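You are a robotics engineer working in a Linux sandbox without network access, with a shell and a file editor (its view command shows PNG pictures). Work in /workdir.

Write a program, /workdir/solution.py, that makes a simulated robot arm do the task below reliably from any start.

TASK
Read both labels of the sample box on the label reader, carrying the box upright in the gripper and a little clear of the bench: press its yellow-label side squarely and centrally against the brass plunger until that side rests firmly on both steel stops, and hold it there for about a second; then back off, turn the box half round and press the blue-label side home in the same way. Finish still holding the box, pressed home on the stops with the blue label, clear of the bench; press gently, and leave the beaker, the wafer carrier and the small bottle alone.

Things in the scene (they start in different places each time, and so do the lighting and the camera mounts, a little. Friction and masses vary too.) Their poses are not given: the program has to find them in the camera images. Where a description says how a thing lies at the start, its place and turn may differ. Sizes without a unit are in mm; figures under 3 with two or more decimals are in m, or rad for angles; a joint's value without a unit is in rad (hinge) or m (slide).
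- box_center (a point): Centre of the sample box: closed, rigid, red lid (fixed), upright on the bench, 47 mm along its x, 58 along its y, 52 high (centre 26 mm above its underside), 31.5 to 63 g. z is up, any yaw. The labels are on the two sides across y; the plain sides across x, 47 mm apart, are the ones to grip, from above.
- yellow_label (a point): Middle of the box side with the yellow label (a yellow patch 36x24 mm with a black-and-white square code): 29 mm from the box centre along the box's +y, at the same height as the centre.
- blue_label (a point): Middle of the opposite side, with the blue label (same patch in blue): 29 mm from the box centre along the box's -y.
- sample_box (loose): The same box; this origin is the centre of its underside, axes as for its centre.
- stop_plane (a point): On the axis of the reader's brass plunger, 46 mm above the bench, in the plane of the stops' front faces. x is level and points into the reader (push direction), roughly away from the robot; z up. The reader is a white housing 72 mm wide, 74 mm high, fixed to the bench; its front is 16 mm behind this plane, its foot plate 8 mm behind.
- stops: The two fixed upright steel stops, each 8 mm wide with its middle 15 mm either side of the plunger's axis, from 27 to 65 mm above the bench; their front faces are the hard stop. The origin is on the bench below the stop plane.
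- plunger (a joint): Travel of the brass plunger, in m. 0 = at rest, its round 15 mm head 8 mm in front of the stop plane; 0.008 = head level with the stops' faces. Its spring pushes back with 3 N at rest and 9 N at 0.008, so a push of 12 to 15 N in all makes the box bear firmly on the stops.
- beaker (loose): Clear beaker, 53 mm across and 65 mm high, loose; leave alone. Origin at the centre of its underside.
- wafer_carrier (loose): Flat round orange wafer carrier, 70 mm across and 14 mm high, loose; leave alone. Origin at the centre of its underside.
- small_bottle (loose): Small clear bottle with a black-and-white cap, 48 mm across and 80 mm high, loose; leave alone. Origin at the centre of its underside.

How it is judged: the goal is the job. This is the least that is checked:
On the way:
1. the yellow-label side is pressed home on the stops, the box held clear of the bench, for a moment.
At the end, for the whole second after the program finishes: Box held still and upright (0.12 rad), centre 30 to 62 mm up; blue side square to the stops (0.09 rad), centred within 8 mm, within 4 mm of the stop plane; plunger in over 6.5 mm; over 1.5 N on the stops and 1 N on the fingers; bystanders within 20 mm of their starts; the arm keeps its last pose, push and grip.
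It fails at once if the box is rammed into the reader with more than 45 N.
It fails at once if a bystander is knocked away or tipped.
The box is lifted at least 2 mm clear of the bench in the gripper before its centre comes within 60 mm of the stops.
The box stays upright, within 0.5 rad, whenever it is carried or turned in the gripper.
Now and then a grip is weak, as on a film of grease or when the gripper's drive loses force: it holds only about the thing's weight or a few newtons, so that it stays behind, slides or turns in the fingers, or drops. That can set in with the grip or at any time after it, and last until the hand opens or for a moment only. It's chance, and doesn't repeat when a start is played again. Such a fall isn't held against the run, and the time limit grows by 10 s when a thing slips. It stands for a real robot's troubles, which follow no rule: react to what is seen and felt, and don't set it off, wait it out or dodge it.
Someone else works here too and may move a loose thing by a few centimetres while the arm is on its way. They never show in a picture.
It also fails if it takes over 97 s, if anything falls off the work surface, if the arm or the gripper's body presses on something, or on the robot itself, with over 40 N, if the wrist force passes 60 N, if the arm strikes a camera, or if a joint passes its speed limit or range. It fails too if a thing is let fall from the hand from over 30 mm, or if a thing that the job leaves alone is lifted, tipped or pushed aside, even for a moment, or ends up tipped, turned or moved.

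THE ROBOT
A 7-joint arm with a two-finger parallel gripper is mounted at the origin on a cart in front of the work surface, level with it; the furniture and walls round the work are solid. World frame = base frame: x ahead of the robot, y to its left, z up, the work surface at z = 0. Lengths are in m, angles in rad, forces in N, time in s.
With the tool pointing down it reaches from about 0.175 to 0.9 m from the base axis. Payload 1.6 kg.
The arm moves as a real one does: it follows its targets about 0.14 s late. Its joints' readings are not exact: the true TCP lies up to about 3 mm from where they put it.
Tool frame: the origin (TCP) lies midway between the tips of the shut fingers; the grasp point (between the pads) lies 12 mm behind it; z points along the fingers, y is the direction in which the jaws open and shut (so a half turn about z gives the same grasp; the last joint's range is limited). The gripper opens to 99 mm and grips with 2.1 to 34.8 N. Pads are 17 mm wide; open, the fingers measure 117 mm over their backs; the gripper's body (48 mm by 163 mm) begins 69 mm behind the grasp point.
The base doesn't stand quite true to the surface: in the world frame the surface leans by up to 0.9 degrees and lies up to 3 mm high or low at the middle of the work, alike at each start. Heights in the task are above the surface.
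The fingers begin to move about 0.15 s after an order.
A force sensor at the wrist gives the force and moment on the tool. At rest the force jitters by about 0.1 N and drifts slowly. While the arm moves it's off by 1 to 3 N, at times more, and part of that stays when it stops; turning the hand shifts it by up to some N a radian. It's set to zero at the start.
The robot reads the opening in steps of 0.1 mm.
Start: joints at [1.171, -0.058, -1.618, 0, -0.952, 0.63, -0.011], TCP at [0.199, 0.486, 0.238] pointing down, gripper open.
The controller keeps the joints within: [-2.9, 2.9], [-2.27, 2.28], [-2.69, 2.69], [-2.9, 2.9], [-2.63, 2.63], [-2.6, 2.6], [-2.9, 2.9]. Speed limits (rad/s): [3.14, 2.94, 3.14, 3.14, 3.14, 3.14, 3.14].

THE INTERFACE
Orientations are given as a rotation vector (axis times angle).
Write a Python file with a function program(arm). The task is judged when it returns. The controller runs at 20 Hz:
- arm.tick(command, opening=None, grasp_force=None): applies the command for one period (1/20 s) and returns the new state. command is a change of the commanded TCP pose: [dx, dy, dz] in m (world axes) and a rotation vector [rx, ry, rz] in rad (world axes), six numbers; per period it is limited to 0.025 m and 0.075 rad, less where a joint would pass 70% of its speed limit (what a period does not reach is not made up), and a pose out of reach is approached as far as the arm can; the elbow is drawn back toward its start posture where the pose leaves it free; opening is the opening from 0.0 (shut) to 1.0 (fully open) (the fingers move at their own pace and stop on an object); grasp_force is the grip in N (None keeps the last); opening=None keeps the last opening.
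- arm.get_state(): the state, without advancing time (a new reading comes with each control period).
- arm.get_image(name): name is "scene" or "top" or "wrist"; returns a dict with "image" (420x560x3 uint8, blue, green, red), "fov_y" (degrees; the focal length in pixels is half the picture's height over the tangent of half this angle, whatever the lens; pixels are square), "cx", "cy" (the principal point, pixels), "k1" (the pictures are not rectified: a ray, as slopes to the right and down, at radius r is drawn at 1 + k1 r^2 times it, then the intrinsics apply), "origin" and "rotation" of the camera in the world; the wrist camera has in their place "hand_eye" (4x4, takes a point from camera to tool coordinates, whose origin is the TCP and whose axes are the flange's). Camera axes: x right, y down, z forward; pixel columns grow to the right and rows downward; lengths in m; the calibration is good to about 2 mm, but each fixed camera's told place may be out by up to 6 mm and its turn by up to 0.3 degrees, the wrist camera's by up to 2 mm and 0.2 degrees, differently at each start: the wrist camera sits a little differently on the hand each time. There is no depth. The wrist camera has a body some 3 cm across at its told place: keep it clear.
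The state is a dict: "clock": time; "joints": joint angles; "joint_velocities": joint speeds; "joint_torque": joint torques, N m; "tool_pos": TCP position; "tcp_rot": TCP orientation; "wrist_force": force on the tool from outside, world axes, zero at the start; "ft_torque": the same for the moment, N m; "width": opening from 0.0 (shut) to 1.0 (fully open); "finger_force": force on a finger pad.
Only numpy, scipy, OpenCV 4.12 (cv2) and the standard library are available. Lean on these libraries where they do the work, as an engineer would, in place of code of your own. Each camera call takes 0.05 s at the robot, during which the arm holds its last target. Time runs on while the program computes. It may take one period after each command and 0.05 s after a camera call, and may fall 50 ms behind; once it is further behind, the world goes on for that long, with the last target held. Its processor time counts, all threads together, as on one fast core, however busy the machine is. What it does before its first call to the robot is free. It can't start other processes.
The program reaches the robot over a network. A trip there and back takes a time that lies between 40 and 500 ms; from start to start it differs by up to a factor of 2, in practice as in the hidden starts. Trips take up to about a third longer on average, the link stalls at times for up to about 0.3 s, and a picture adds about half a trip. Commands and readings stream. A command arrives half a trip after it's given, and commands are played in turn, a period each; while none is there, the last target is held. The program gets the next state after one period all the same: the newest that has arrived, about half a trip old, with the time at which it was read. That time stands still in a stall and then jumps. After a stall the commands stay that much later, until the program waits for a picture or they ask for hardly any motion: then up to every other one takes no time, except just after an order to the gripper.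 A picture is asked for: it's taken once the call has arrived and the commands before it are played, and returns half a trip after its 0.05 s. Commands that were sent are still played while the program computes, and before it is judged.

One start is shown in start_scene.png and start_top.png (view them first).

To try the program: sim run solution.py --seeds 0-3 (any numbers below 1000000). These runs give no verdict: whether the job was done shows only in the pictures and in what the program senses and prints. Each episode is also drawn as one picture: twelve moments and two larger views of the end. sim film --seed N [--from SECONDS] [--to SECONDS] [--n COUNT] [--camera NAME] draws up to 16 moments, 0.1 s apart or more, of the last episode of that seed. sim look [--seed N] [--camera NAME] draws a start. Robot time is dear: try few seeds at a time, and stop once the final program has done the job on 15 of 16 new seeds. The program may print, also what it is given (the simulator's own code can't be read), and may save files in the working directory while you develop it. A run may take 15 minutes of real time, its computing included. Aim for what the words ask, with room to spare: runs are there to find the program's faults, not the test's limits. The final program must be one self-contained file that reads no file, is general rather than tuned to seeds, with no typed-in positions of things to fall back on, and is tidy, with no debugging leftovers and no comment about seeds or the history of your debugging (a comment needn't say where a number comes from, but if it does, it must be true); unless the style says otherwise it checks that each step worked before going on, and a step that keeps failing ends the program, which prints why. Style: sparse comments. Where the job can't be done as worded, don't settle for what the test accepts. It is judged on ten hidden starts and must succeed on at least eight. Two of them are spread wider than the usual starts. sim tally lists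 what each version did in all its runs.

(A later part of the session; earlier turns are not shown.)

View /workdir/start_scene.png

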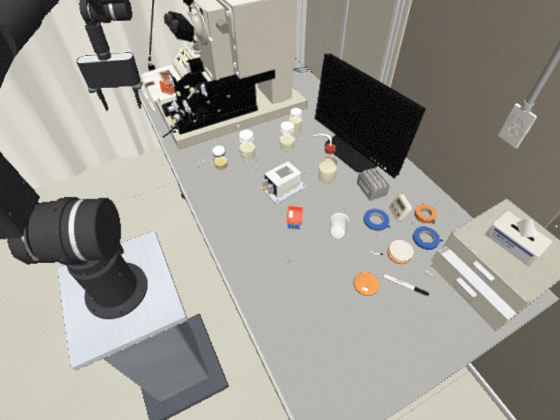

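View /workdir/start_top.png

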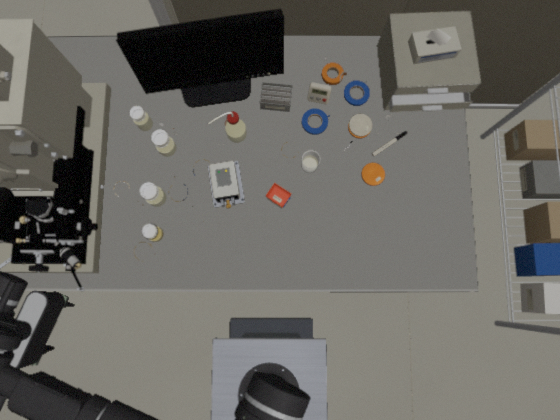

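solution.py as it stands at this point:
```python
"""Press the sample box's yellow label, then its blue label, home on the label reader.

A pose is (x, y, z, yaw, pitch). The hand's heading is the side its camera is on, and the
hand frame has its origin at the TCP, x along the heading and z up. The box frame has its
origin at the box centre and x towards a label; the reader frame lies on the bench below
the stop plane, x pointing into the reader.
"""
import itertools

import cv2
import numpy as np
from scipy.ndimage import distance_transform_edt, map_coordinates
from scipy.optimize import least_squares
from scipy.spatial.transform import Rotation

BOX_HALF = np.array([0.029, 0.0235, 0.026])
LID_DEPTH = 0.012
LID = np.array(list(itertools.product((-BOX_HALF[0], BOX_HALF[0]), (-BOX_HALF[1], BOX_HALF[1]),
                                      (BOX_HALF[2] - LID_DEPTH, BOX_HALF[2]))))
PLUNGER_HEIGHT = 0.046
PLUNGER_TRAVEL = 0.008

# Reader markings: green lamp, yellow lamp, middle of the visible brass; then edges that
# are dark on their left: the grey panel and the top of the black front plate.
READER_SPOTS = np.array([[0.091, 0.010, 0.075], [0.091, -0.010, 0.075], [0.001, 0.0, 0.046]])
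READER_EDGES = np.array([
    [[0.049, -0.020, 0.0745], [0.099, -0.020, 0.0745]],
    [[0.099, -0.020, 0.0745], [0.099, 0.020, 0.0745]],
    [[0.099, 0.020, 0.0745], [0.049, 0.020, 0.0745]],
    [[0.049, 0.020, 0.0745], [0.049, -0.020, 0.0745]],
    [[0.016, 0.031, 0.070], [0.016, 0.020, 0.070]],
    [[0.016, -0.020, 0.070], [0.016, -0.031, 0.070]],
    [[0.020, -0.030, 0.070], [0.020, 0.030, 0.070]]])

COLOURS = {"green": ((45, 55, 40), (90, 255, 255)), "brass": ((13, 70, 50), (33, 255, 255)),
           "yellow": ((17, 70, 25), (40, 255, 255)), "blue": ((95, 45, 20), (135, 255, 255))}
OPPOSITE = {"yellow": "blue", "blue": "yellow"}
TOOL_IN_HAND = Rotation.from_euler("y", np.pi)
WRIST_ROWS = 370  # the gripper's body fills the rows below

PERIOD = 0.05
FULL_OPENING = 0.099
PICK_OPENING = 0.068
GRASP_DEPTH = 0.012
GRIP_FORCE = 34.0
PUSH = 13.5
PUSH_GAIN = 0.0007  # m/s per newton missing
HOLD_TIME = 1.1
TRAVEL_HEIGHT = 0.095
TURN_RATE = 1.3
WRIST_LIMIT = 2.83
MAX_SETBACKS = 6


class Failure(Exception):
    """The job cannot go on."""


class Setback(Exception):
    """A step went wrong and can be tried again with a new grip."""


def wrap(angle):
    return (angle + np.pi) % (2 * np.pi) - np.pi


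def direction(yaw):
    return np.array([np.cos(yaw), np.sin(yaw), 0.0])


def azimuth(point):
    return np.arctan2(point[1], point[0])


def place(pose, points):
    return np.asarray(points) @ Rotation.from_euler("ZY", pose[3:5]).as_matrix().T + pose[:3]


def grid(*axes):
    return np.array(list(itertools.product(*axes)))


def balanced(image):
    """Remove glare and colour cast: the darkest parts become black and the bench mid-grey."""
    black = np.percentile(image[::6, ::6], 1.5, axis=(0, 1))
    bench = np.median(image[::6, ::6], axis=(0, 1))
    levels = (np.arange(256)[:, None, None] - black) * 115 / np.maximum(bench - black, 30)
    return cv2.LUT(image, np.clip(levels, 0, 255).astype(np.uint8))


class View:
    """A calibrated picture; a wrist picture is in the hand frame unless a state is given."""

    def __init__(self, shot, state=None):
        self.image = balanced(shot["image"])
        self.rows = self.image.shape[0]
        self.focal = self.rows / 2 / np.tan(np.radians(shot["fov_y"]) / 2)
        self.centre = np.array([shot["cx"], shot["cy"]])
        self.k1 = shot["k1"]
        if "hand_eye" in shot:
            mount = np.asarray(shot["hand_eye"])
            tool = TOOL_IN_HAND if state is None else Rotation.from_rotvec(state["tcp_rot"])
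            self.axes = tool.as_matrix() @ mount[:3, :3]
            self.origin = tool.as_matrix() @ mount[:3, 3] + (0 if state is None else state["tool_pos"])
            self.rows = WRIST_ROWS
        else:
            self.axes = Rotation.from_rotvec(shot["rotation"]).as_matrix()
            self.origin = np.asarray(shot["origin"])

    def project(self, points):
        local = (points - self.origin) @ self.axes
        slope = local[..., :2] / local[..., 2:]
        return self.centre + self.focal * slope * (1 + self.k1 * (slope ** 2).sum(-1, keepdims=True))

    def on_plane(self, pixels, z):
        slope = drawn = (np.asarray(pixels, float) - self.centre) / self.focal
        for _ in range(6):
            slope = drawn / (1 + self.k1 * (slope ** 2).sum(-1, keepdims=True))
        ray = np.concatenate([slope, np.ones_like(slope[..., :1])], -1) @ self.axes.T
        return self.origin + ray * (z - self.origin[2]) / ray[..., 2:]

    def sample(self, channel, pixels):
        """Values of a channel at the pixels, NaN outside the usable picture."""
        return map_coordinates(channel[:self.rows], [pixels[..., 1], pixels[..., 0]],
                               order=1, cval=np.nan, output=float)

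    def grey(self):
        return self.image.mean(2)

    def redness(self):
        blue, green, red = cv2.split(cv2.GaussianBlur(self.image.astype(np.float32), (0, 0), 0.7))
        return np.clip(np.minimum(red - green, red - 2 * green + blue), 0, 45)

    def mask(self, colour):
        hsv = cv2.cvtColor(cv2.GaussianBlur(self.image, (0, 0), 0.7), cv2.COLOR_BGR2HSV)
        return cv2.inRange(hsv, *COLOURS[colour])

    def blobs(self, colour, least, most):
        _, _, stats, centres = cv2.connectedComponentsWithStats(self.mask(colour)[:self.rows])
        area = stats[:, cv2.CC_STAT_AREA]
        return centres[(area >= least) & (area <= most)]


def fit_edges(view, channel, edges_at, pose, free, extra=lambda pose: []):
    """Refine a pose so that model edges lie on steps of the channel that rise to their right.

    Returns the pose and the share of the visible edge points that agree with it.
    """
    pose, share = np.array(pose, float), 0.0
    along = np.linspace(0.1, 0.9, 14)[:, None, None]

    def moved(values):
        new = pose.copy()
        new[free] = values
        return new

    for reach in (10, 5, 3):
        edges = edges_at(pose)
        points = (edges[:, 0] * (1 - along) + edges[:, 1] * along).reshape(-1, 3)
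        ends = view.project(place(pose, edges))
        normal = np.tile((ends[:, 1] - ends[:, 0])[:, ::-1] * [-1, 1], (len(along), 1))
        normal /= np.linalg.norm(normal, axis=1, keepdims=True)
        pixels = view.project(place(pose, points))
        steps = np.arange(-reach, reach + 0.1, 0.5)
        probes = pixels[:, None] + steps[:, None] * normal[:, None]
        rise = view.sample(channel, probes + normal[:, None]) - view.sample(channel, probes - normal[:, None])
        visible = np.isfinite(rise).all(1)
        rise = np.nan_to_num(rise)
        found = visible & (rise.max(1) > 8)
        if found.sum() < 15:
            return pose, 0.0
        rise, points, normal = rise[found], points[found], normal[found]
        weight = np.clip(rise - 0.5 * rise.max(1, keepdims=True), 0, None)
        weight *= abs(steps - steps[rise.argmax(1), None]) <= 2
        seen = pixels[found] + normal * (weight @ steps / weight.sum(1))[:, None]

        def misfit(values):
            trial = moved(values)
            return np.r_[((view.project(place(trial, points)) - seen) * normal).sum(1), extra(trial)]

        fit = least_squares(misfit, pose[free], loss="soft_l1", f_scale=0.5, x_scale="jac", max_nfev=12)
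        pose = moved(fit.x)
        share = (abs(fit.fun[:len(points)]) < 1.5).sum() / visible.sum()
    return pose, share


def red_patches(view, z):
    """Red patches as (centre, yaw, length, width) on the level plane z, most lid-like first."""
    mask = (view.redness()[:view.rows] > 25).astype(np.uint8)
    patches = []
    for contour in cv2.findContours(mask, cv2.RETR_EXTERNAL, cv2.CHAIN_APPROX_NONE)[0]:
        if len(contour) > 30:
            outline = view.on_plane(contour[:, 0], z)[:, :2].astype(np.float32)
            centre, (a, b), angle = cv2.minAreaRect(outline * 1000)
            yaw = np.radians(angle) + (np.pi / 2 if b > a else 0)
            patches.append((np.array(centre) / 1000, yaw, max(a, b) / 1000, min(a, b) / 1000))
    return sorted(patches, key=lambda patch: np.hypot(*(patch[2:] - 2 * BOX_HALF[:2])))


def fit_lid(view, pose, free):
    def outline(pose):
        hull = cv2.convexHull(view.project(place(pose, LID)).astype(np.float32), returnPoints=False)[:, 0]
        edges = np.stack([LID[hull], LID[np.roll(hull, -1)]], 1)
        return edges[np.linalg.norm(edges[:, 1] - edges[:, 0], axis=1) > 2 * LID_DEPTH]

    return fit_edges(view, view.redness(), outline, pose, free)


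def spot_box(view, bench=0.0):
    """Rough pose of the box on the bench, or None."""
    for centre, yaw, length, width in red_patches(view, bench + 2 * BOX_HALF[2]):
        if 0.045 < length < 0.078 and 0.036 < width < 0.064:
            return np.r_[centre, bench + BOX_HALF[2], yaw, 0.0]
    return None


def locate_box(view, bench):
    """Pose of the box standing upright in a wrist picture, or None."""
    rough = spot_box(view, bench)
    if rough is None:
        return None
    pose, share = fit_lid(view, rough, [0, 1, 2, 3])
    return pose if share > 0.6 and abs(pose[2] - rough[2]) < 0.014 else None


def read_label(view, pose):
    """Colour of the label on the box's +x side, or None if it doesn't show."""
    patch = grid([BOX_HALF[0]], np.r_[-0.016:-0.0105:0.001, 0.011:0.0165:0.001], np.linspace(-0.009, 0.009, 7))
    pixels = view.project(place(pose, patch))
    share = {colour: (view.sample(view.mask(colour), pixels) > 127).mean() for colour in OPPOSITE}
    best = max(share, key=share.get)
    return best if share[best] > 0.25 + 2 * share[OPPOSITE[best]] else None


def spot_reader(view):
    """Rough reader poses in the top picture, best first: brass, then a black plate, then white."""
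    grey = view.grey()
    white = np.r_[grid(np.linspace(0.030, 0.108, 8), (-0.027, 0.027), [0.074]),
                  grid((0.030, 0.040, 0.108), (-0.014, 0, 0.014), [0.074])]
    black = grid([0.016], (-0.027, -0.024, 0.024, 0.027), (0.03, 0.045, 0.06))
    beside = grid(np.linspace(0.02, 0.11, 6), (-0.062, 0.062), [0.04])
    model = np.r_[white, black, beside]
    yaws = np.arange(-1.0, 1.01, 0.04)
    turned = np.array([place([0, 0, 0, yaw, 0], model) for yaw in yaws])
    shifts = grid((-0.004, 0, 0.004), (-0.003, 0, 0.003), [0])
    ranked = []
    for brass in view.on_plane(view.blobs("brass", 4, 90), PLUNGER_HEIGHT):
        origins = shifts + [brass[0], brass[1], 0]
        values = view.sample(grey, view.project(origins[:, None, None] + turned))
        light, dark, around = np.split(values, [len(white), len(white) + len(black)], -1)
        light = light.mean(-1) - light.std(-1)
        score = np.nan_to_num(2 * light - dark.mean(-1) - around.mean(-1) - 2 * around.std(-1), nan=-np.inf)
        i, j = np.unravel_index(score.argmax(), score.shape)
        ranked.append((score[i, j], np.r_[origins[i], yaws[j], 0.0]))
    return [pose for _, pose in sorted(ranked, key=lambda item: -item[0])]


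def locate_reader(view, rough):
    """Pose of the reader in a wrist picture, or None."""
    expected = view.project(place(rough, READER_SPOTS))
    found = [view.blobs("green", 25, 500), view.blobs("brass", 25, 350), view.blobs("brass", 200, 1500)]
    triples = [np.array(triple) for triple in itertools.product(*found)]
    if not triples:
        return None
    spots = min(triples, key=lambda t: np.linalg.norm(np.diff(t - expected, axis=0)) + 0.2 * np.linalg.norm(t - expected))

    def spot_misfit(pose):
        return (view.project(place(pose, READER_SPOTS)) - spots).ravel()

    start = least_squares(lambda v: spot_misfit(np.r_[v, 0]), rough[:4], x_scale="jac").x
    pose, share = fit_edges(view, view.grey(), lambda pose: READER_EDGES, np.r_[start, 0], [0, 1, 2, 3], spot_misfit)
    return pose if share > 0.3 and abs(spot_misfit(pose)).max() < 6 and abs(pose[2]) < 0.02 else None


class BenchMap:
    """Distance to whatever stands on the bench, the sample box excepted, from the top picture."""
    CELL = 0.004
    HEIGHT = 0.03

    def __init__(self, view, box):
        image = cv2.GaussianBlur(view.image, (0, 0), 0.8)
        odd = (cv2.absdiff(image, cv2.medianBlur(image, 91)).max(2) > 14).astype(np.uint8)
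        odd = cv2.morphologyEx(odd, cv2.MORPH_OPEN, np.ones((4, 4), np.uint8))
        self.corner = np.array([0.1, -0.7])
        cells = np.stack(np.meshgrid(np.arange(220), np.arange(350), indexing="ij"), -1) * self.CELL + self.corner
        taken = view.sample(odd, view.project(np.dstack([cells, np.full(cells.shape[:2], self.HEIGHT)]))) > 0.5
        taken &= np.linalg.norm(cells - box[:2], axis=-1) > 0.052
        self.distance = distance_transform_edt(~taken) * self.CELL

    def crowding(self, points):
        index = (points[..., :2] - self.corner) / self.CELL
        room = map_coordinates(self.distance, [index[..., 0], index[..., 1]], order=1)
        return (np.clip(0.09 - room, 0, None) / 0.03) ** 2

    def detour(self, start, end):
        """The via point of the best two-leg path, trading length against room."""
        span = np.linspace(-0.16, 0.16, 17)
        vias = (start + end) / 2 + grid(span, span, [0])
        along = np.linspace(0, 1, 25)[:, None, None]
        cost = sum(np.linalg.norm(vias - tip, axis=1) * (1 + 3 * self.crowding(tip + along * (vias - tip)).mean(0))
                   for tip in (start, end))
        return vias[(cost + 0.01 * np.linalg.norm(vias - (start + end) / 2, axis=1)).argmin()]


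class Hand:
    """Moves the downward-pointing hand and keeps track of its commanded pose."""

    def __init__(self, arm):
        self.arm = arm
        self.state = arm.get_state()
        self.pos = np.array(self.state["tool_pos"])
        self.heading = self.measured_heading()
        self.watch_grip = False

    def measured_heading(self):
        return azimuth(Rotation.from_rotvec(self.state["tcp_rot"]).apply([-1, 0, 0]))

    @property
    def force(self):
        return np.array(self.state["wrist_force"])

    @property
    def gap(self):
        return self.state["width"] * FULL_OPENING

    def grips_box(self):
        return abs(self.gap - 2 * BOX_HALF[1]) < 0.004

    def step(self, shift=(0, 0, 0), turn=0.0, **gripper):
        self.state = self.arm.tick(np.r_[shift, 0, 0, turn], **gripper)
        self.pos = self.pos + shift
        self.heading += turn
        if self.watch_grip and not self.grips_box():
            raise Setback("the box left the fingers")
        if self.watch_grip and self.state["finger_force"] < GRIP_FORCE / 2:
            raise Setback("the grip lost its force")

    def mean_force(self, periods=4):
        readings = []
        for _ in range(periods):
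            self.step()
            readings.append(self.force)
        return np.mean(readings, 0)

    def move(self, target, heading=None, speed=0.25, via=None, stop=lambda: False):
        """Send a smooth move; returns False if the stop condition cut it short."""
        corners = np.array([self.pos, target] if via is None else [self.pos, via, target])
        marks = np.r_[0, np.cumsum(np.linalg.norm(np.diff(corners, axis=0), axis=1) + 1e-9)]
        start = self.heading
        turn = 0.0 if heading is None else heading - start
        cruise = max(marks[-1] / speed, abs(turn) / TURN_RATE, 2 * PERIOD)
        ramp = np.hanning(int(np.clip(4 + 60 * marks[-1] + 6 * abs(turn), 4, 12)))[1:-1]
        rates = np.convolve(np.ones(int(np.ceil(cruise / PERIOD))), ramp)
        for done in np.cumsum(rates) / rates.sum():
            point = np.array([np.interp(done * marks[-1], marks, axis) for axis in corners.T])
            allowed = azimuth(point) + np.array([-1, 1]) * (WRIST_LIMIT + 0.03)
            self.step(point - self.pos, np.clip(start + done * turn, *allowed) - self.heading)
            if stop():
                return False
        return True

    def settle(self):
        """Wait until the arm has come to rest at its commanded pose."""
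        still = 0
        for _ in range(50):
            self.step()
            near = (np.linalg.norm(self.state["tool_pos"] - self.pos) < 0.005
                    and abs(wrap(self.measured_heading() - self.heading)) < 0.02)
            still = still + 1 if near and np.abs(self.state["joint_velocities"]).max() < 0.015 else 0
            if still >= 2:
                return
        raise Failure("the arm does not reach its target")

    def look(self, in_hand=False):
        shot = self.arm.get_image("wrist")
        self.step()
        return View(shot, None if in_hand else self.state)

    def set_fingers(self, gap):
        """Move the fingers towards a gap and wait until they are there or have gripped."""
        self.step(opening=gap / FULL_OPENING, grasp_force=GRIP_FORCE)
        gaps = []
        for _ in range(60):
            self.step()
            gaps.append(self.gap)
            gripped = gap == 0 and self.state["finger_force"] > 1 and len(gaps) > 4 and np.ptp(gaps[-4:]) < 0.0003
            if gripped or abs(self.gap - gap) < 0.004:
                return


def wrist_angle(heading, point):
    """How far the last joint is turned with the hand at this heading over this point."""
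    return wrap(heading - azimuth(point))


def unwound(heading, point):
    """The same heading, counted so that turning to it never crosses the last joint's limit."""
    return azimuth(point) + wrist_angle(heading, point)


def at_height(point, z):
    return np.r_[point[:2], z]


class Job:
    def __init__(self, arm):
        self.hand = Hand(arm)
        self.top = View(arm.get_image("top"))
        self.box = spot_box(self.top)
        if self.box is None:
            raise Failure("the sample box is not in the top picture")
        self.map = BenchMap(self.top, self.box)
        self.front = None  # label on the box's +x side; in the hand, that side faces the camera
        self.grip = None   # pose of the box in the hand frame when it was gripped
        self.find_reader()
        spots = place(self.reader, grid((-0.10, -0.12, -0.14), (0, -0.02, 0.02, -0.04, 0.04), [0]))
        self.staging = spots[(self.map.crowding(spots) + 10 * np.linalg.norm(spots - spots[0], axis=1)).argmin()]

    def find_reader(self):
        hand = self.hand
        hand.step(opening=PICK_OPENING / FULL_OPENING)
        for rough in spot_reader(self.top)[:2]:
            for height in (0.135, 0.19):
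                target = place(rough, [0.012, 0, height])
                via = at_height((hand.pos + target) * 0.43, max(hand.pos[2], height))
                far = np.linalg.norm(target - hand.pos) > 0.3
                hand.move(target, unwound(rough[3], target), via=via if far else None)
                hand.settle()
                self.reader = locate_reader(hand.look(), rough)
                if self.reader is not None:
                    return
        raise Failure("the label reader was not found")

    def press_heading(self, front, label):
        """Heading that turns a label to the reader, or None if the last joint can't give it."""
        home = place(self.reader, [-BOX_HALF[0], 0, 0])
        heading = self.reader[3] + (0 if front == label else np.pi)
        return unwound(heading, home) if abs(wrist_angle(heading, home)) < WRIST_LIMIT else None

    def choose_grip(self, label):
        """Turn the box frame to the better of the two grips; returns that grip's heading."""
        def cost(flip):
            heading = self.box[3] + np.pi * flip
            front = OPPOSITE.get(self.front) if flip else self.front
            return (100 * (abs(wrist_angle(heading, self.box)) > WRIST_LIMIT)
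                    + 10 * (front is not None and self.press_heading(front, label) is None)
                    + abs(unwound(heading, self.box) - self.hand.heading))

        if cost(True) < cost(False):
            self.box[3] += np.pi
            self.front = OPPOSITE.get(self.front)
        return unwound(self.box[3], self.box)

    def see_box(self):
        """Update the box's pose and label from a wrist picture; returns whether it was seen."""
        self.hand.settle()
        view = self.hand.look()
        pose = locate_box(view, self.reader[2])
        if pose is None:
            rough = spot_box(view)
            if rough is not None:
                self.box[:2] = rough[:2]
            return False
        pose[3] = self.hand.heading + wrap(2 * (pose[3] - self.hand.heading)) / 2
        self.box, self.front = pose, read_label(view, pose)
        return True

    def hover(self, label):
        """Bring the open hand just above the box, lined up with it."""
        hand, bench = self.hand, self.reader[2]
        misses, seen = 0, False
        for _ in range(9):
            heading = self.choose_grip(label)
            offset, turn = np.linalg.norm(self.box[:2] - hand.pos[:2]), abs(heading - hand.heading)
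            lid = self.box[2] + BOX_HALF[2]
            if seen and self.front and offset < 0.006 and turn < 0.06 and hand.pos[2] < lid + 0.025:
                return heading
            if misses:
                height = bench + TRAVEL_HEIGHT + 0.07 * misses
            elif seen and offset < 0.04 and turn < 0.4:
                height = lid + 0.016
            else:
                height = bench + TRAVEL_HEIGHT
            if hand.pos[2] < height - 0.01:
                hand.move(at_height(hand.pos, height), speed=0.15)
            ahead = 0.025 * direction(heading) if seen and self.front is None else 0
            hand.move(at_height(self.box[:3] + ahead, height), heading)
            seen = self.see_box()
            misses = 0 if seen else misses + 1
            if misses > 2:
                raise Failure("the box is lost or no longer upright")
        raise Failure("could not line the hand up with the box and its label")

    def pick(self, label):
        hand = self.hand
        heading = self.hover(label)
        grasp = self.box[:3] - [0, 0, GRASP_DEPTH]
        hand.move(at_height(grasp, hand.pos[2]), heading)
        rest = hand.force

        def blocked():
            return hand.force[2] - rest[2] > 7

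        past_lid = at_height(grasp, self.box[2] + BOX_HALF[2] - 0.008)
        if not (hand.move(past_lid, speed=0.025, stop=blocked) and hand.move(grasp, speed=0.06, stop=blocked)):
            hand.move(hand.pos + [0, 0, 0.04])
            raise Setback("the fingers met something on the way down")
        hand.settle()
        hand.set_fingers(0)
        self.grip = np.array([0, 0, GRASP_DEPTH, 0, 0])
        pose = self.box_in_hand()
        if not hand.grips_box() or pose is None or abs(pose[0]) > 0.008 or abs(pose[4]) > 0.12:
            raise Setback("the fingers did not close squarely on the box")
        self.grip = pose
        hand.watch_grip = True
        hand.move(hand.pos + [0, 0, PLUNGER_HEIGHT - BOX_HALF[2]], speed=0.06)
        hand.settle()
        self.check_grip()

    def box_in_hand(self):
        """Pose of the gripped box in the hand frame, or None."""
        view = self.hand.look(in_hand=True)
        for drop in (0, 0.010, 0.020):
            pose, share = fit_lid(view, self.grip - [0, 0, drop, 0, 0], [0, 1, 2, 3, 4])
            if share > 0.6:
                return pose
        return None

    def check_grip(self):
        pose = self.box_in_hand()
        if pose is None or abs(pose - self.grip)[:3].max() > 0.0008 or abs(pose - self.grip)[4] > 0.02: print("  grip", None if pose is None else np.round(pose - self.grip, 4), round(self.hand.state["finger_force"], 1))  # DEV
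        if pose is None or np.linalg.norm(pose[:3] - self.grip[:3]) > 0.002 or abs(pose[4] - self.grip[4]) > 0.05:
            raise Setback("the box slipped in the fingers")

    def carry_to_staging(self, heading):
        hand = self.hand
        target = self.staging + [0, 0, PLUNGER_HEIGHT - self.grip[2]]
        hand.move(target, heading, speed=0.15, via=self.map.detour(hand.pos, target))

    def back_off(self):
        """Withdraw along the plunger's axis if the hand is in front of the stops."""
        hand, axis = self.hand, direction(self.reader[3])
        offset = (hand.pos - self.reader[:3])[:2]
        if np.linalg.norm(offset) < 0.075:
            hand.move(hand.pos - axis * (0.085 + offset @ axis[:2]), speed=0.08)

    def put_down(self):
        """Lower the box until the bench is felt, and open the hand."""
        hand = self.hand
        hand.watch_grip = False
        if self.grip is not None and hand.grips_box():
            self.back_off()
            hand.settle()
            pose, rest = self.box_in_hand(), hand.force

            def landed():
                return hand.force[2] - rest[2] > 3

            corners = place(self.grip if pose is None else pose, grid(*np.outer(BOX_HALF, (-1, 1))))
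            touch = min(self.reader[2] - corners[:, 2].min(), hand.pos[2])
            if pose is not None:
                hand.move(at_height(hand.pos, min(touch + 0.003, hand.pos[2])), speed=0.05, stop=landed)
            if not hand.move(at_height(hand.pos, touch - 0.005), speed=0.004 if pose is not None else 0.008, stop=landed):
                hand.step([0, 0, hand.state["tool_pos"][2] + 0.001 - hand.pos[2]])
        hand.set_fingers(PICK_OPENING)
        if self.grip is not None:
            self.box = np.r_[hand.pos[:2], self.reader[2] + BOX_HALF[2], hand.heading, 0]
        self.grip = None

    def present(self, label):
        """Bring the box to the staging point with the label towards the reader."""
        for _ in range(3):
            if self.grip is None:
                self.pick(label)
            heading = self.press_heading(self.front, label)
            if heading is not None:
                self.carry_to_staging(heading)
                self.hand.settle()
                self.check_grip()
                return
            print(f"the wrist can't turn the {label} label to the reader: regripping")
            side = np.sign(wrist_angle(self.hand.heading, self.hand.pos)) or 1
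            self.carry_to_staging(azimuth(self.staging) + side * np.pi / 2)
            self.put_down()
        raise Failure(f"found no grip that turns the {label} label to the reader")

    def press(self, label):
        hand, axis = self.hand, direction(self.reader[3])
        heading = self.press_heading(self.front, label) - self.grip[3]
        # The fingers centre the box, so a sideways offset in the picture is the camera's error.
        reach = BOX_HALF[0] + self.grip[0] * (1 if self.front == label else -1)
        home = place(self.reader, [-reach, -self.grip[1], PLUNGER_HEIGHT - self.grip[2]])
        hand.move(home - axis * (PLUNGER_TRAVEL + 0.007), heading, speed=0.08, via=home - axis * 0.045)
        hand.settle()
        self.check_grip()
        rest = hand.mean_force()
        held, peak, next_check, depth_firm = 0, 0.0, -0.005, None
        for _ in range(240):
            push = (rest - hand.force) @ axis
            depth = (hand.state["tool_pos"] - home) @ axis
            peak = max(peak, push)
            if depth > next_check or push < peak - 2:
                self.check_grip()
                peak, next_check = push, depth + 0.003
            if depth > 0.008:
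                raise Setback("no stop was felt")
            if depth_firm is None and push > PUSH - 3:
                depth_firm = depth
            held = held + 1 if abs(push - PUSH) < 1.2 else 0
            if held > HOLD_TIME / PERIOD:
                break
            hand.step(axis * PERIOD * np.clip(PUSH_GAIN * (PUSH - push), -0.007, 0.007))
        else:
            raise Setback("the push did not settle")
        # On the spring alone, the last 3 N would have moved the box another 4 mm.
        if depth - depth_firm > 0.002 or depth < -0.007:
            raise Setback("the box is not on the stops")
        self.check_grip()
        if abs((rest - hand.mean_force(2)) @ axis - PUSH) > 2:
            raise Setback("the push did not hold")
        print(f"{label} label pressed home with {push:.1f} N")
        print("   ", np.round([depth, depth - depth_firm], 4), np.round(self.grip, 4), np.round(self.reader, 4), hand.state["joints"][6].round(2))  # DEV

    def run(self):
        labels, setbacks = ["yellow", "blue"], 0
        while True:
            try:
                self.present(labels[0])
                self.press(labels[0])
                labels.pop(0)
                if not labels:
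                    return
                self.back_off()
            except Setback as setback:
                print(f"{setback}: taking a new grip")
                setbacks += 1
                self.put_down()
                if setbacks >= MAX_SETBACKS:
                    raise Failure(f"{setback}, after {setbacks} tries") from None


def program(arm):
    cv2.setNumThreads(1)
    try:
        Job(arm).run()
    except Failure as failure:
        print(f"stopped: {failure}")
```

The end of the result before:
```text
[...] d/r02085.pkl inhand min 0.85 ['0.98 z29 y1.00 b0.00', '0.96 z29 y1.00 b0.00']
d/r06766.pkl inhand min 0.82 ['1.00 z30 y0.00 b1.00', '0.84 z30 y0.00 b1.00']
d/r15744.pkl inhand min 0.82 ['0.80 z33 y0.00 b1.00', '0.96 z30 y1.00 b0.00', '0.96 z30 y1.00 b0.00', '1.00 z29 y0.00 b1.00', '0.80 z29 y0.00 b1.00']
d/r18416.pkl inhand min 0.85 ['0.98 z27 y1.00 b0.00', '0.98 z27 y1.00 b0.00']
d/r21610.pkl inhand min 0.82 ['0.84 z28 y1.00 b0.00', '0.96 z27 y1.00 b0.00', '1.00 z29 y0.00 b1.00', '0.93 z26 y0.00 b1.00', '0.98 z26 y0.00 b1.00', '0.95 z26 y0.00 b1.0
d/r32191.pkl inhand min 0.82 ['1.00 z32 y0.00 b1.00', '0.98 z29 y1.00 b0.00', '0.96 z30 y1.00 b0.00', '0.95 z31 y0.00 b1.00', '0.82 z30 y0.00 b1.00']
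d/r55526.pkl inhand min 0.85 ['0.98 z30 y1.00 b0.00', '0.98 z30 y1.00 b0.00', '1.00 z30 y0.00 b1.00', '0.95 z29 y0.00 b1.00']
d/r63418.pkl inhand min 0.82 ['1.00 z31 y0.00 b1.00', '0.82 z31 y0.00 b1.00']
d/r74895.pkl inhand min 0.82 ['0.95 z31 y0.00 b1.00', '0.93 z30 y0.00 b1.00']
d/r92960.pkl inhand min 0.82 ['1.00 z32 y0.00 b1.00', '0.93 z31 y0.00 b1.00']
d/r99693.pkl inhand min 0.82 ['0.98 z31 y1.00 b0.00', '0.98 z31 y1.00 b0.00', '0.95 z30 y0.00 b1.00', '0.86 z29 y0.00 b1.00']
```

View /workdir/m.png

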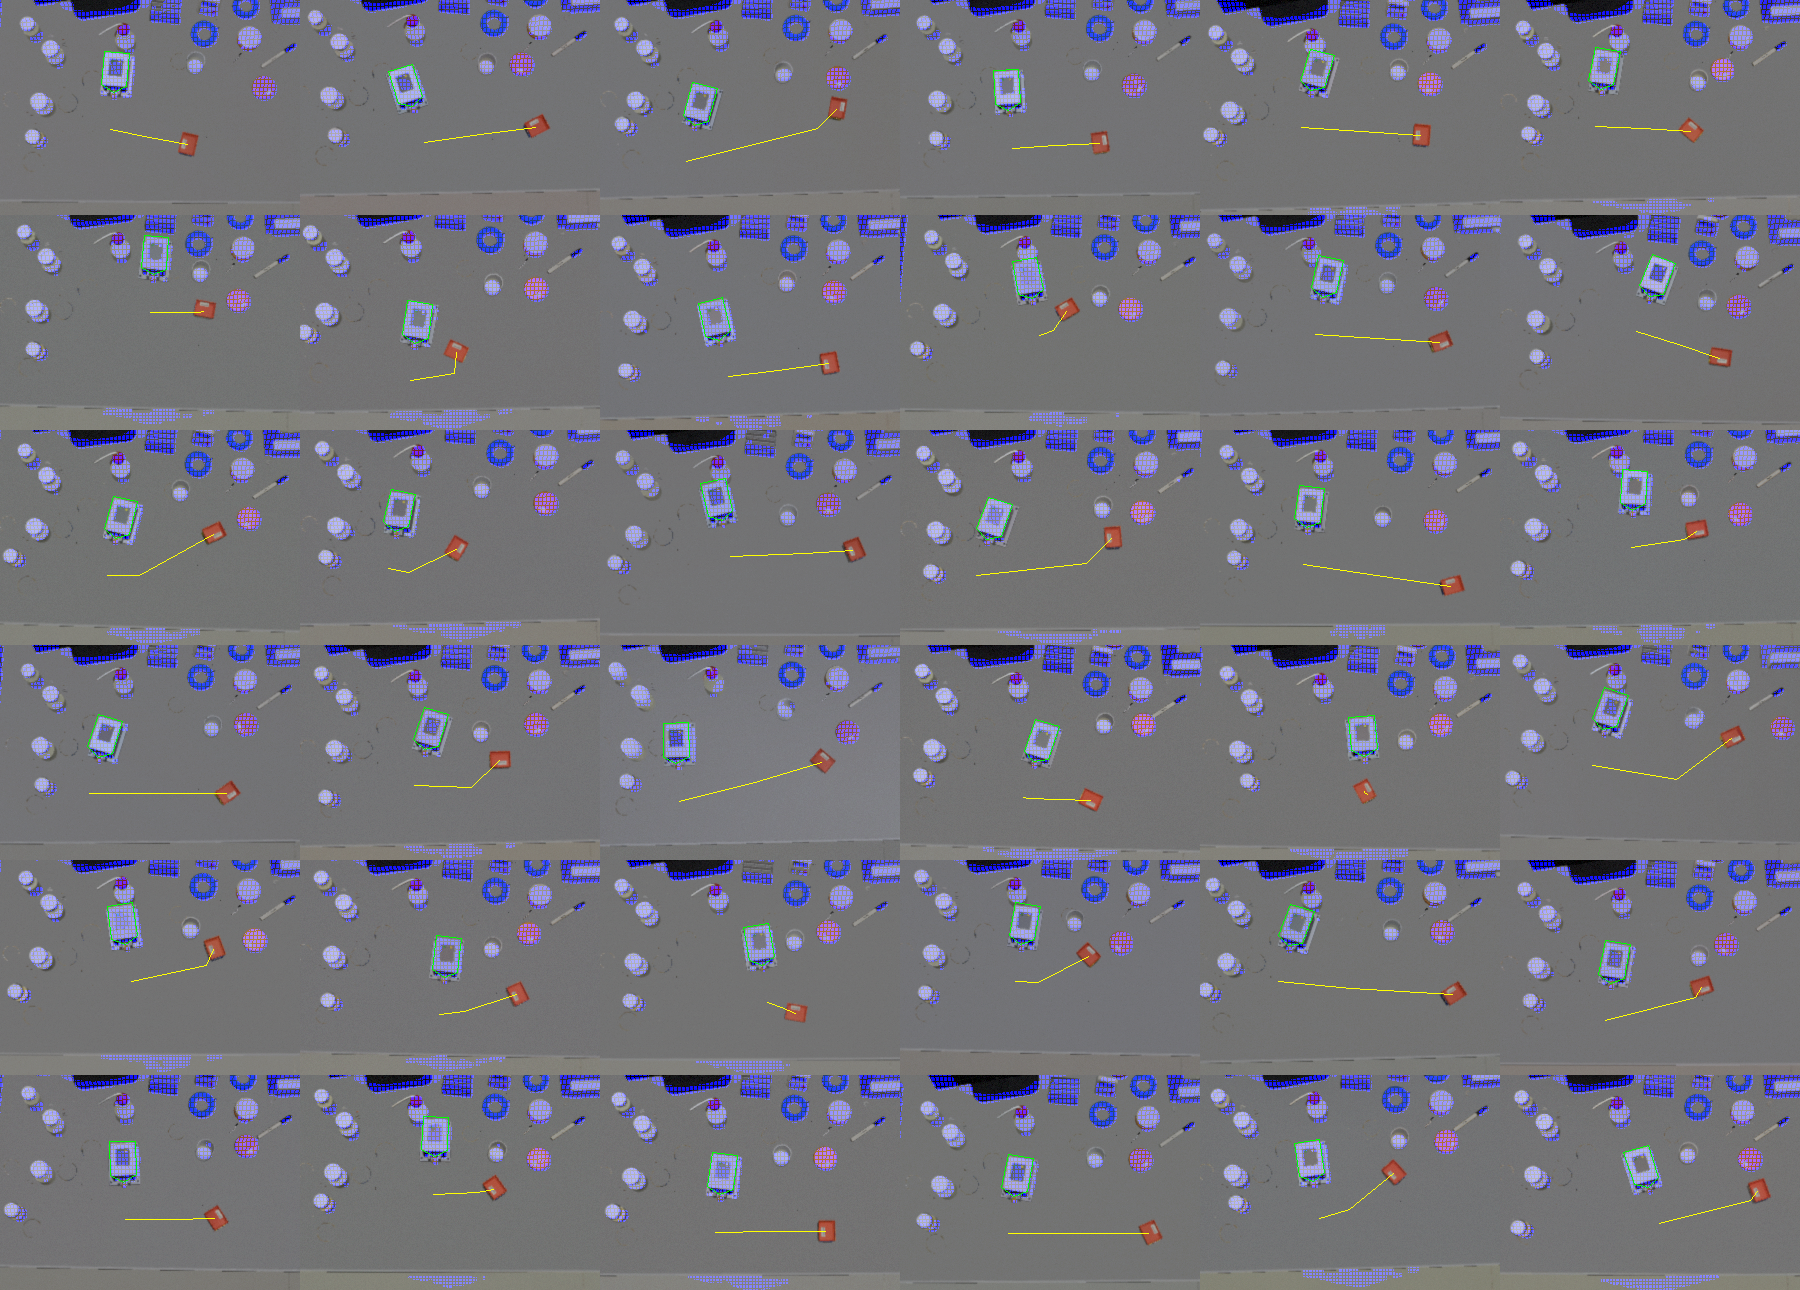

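```bash
cd /workdir; sed -i 's/"brass": ((13, 70, 50), (33, 255, 255))/"brass": ((12, 70, 50), (40, 255, 255))/; s/"yellow": ((17, 70/"yellow": ((15, 70/; s/(135, 255, 255)/(145, 255, 255)/; s/rough\[2\]) < 0.014/rough[2]) < 0.018/' solution.py
cat > inj.py <<'E'

# development only: fake a weak grip. Each fault: (grip number, trigger, kind)
import sys as _s
def _tick(s,c,**k):
    d=s.__dict__; d.setdefault('n',0); d.setdefault('on',None); d.setdefault('left',list(FAULTS)); d.setdefault('age',0)
    f=_s._getframe(); fr={}
    while f: fr[f.f_code.co_name]=f.f_locals; f=f.f_back
    if k.get('opening')==0: s.n+=1; s.age=0
    elif 'opening' in k: s.on=None
    s.age+=1
    if s.left and s.left[0][0]==s.n and s.on is None and s.left[0][1](fr,s):
        s.on=s.left.pop(0)[2]; s.t=0; _b.print('%.1f'%s.st['clock'],'INJECT',s.on)
        k=dict(grasp_force=2.1) if s.on=='weak' else dict(opening=.0478/.099)
    if s.on:
        s.t+=1
        if s.on=='blip' and s.t==5: k=dict(opening=0.)
    st=dict(s.a.tick(c,**k))
    if s.on and st['width']>.4: st['finger_force']=34.
    if s.on=='blip' and s.t>20: s.on=None
    s.st=st; s.log.append((np.array(c),k,st)); return st
_Rec.tick=_tick
E
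mk(){ (cat solution.py rec.py inj.py; echo "FAULTS=$2") > $1; }
mk fa.py "[(1,lambda f,s:'present' in f and 'carry_to_staging' in f,'weak'),(3,lambda f,s:f.get('press',{}).get('held',0)>8,'weak')]"
mk fb.py "[(1,lambda f,s:'pick' in f and 'move' in f,'loose'),(2,lambda f,s:f.get('move',{}).get('done',0)>.4 and 'carry_to_staging' in f,'loose')]"
mk fc.py "[(1,lambda f,s:f.get('press',{}).get('held',0)>5,'loose'),(2,lambda f,s:f.get('move',{}).get('done',0)>.5 and 'carry_to_staging' in f,'blip')]"
sim run fa.py --seeds 9; sim run fb.py --seeds 12; sim run fc.py --seeds 13
```

```text
seed 9: ran (81.15 s)
  peaks (forces smoothed over 0.04 s; joint_speed as a share of its limit): {'wrist_N': 13.82, 'joint_speed': 0.41}; upsets: ['sample_box was moved 22 mm at 3.0 s']
  printed:
    10.4 INJECT weak
    16.1   grip [-0.0039 -0.      0.0001  0.0016  0.0068] 34.0
    16.1 the box slipped in the fingers: taking a new grip
    35.0 yellow label pressed home with 13.2 N
    35.0     [-0.0023 -0.0001] [-0.0009 -0.0014  0.0093 -0.0016  0.0009] [0.6045 0.0797 0.0009 0.1907 0.    ] -0.07
    36.0 the wrist can't turn the blue label to the reader: regripping
    58.6 INJECT weak
    59.0   grip None 34.0
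    59.0 the box slipped in the fingers: taking a new grip
    78.5 blue label pressed home with 13.3 N
    78.5     [-0.0014 -0.0001] [-0.0013 -0.0015  0.0072 -0.004  -0.0124] [0.6045 0.0797 0.0009 0.1907 0.    ] -0.07
    log 21610
seed 9 drawn, picture: /workdir/pics/film_14_9.png
1 run
seed 12: ran (54.62 s)
  peaks (forces smoothed over 0.04 s; joint_speed as a share of its limit): {'wrist_N': 13.57, 'joint_speed': 0.41}
  printed:
    9.3 INJECT loose
    10.2   grip [-0.0001 -0.0002 -0.0207 -0.0009 -0.0197] 34.0
    10.2 the box slipped in the fingers: taking a new grip
    19.7 INJECT loose
    22.4   grip None 34.0
    22.4 the box slipped in the fingers: taking a new grip
    40.2 yellow label pressed home with 13.3 N
    40.2     [-0.0032 -0.    ] [-0.0005 -0.0008  0.0084 -0.0007  0.0147] [ 0.5324  0.1055  0.001  -0.2302  0.    ] -2.7
    52.0 blue label pressed home with 13.5 N
    52.0     [-0.0012 -0.    ] [-0.0005 -0.0008  0.0084 -0.0007  0.0147] [ 0.5324  0.1055  0.001  -0.2302  0.    ] 0.43
    log 18172
seed 12 drawn, picture: /workdir/pics/film_15_12.png
1 run
seed 13: ran (42.61 s)
  peaks (forces smoothed over 0.04 s; joint_speed as a share of its limit): {'wrist_N': 13.71, 'joint_speed': 0.41}; upsets: ['sample_box was moved 32 mm at 2.3 s']
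  printed:
    8.7 the grip lost its force: taking a new grip
    28.2 yellow label pressed home with 13.5 N
    28.2     [-0.003 -0.   ] [-0.0009 -0.0017  0.0073 -0.0032 -0.0146] [ 5.368e-01  1.715e-01  2.000e-04 -1.723e-01  0.000e+00] -2.65
    40.0 blue label pressed home with 13.3 N
    40.0     [-0.001  -0.0001] [-0.0009 -0.0017  0.0073 -0.0032 -0.0146] [ 5.368e-01  1.715e-01  2.000e-04 -1.723e-01  0.000e+00] 0.49
    log 13340
seed 13 drawn, picture: /workdir/pics/film_16_13.png
1 run
```

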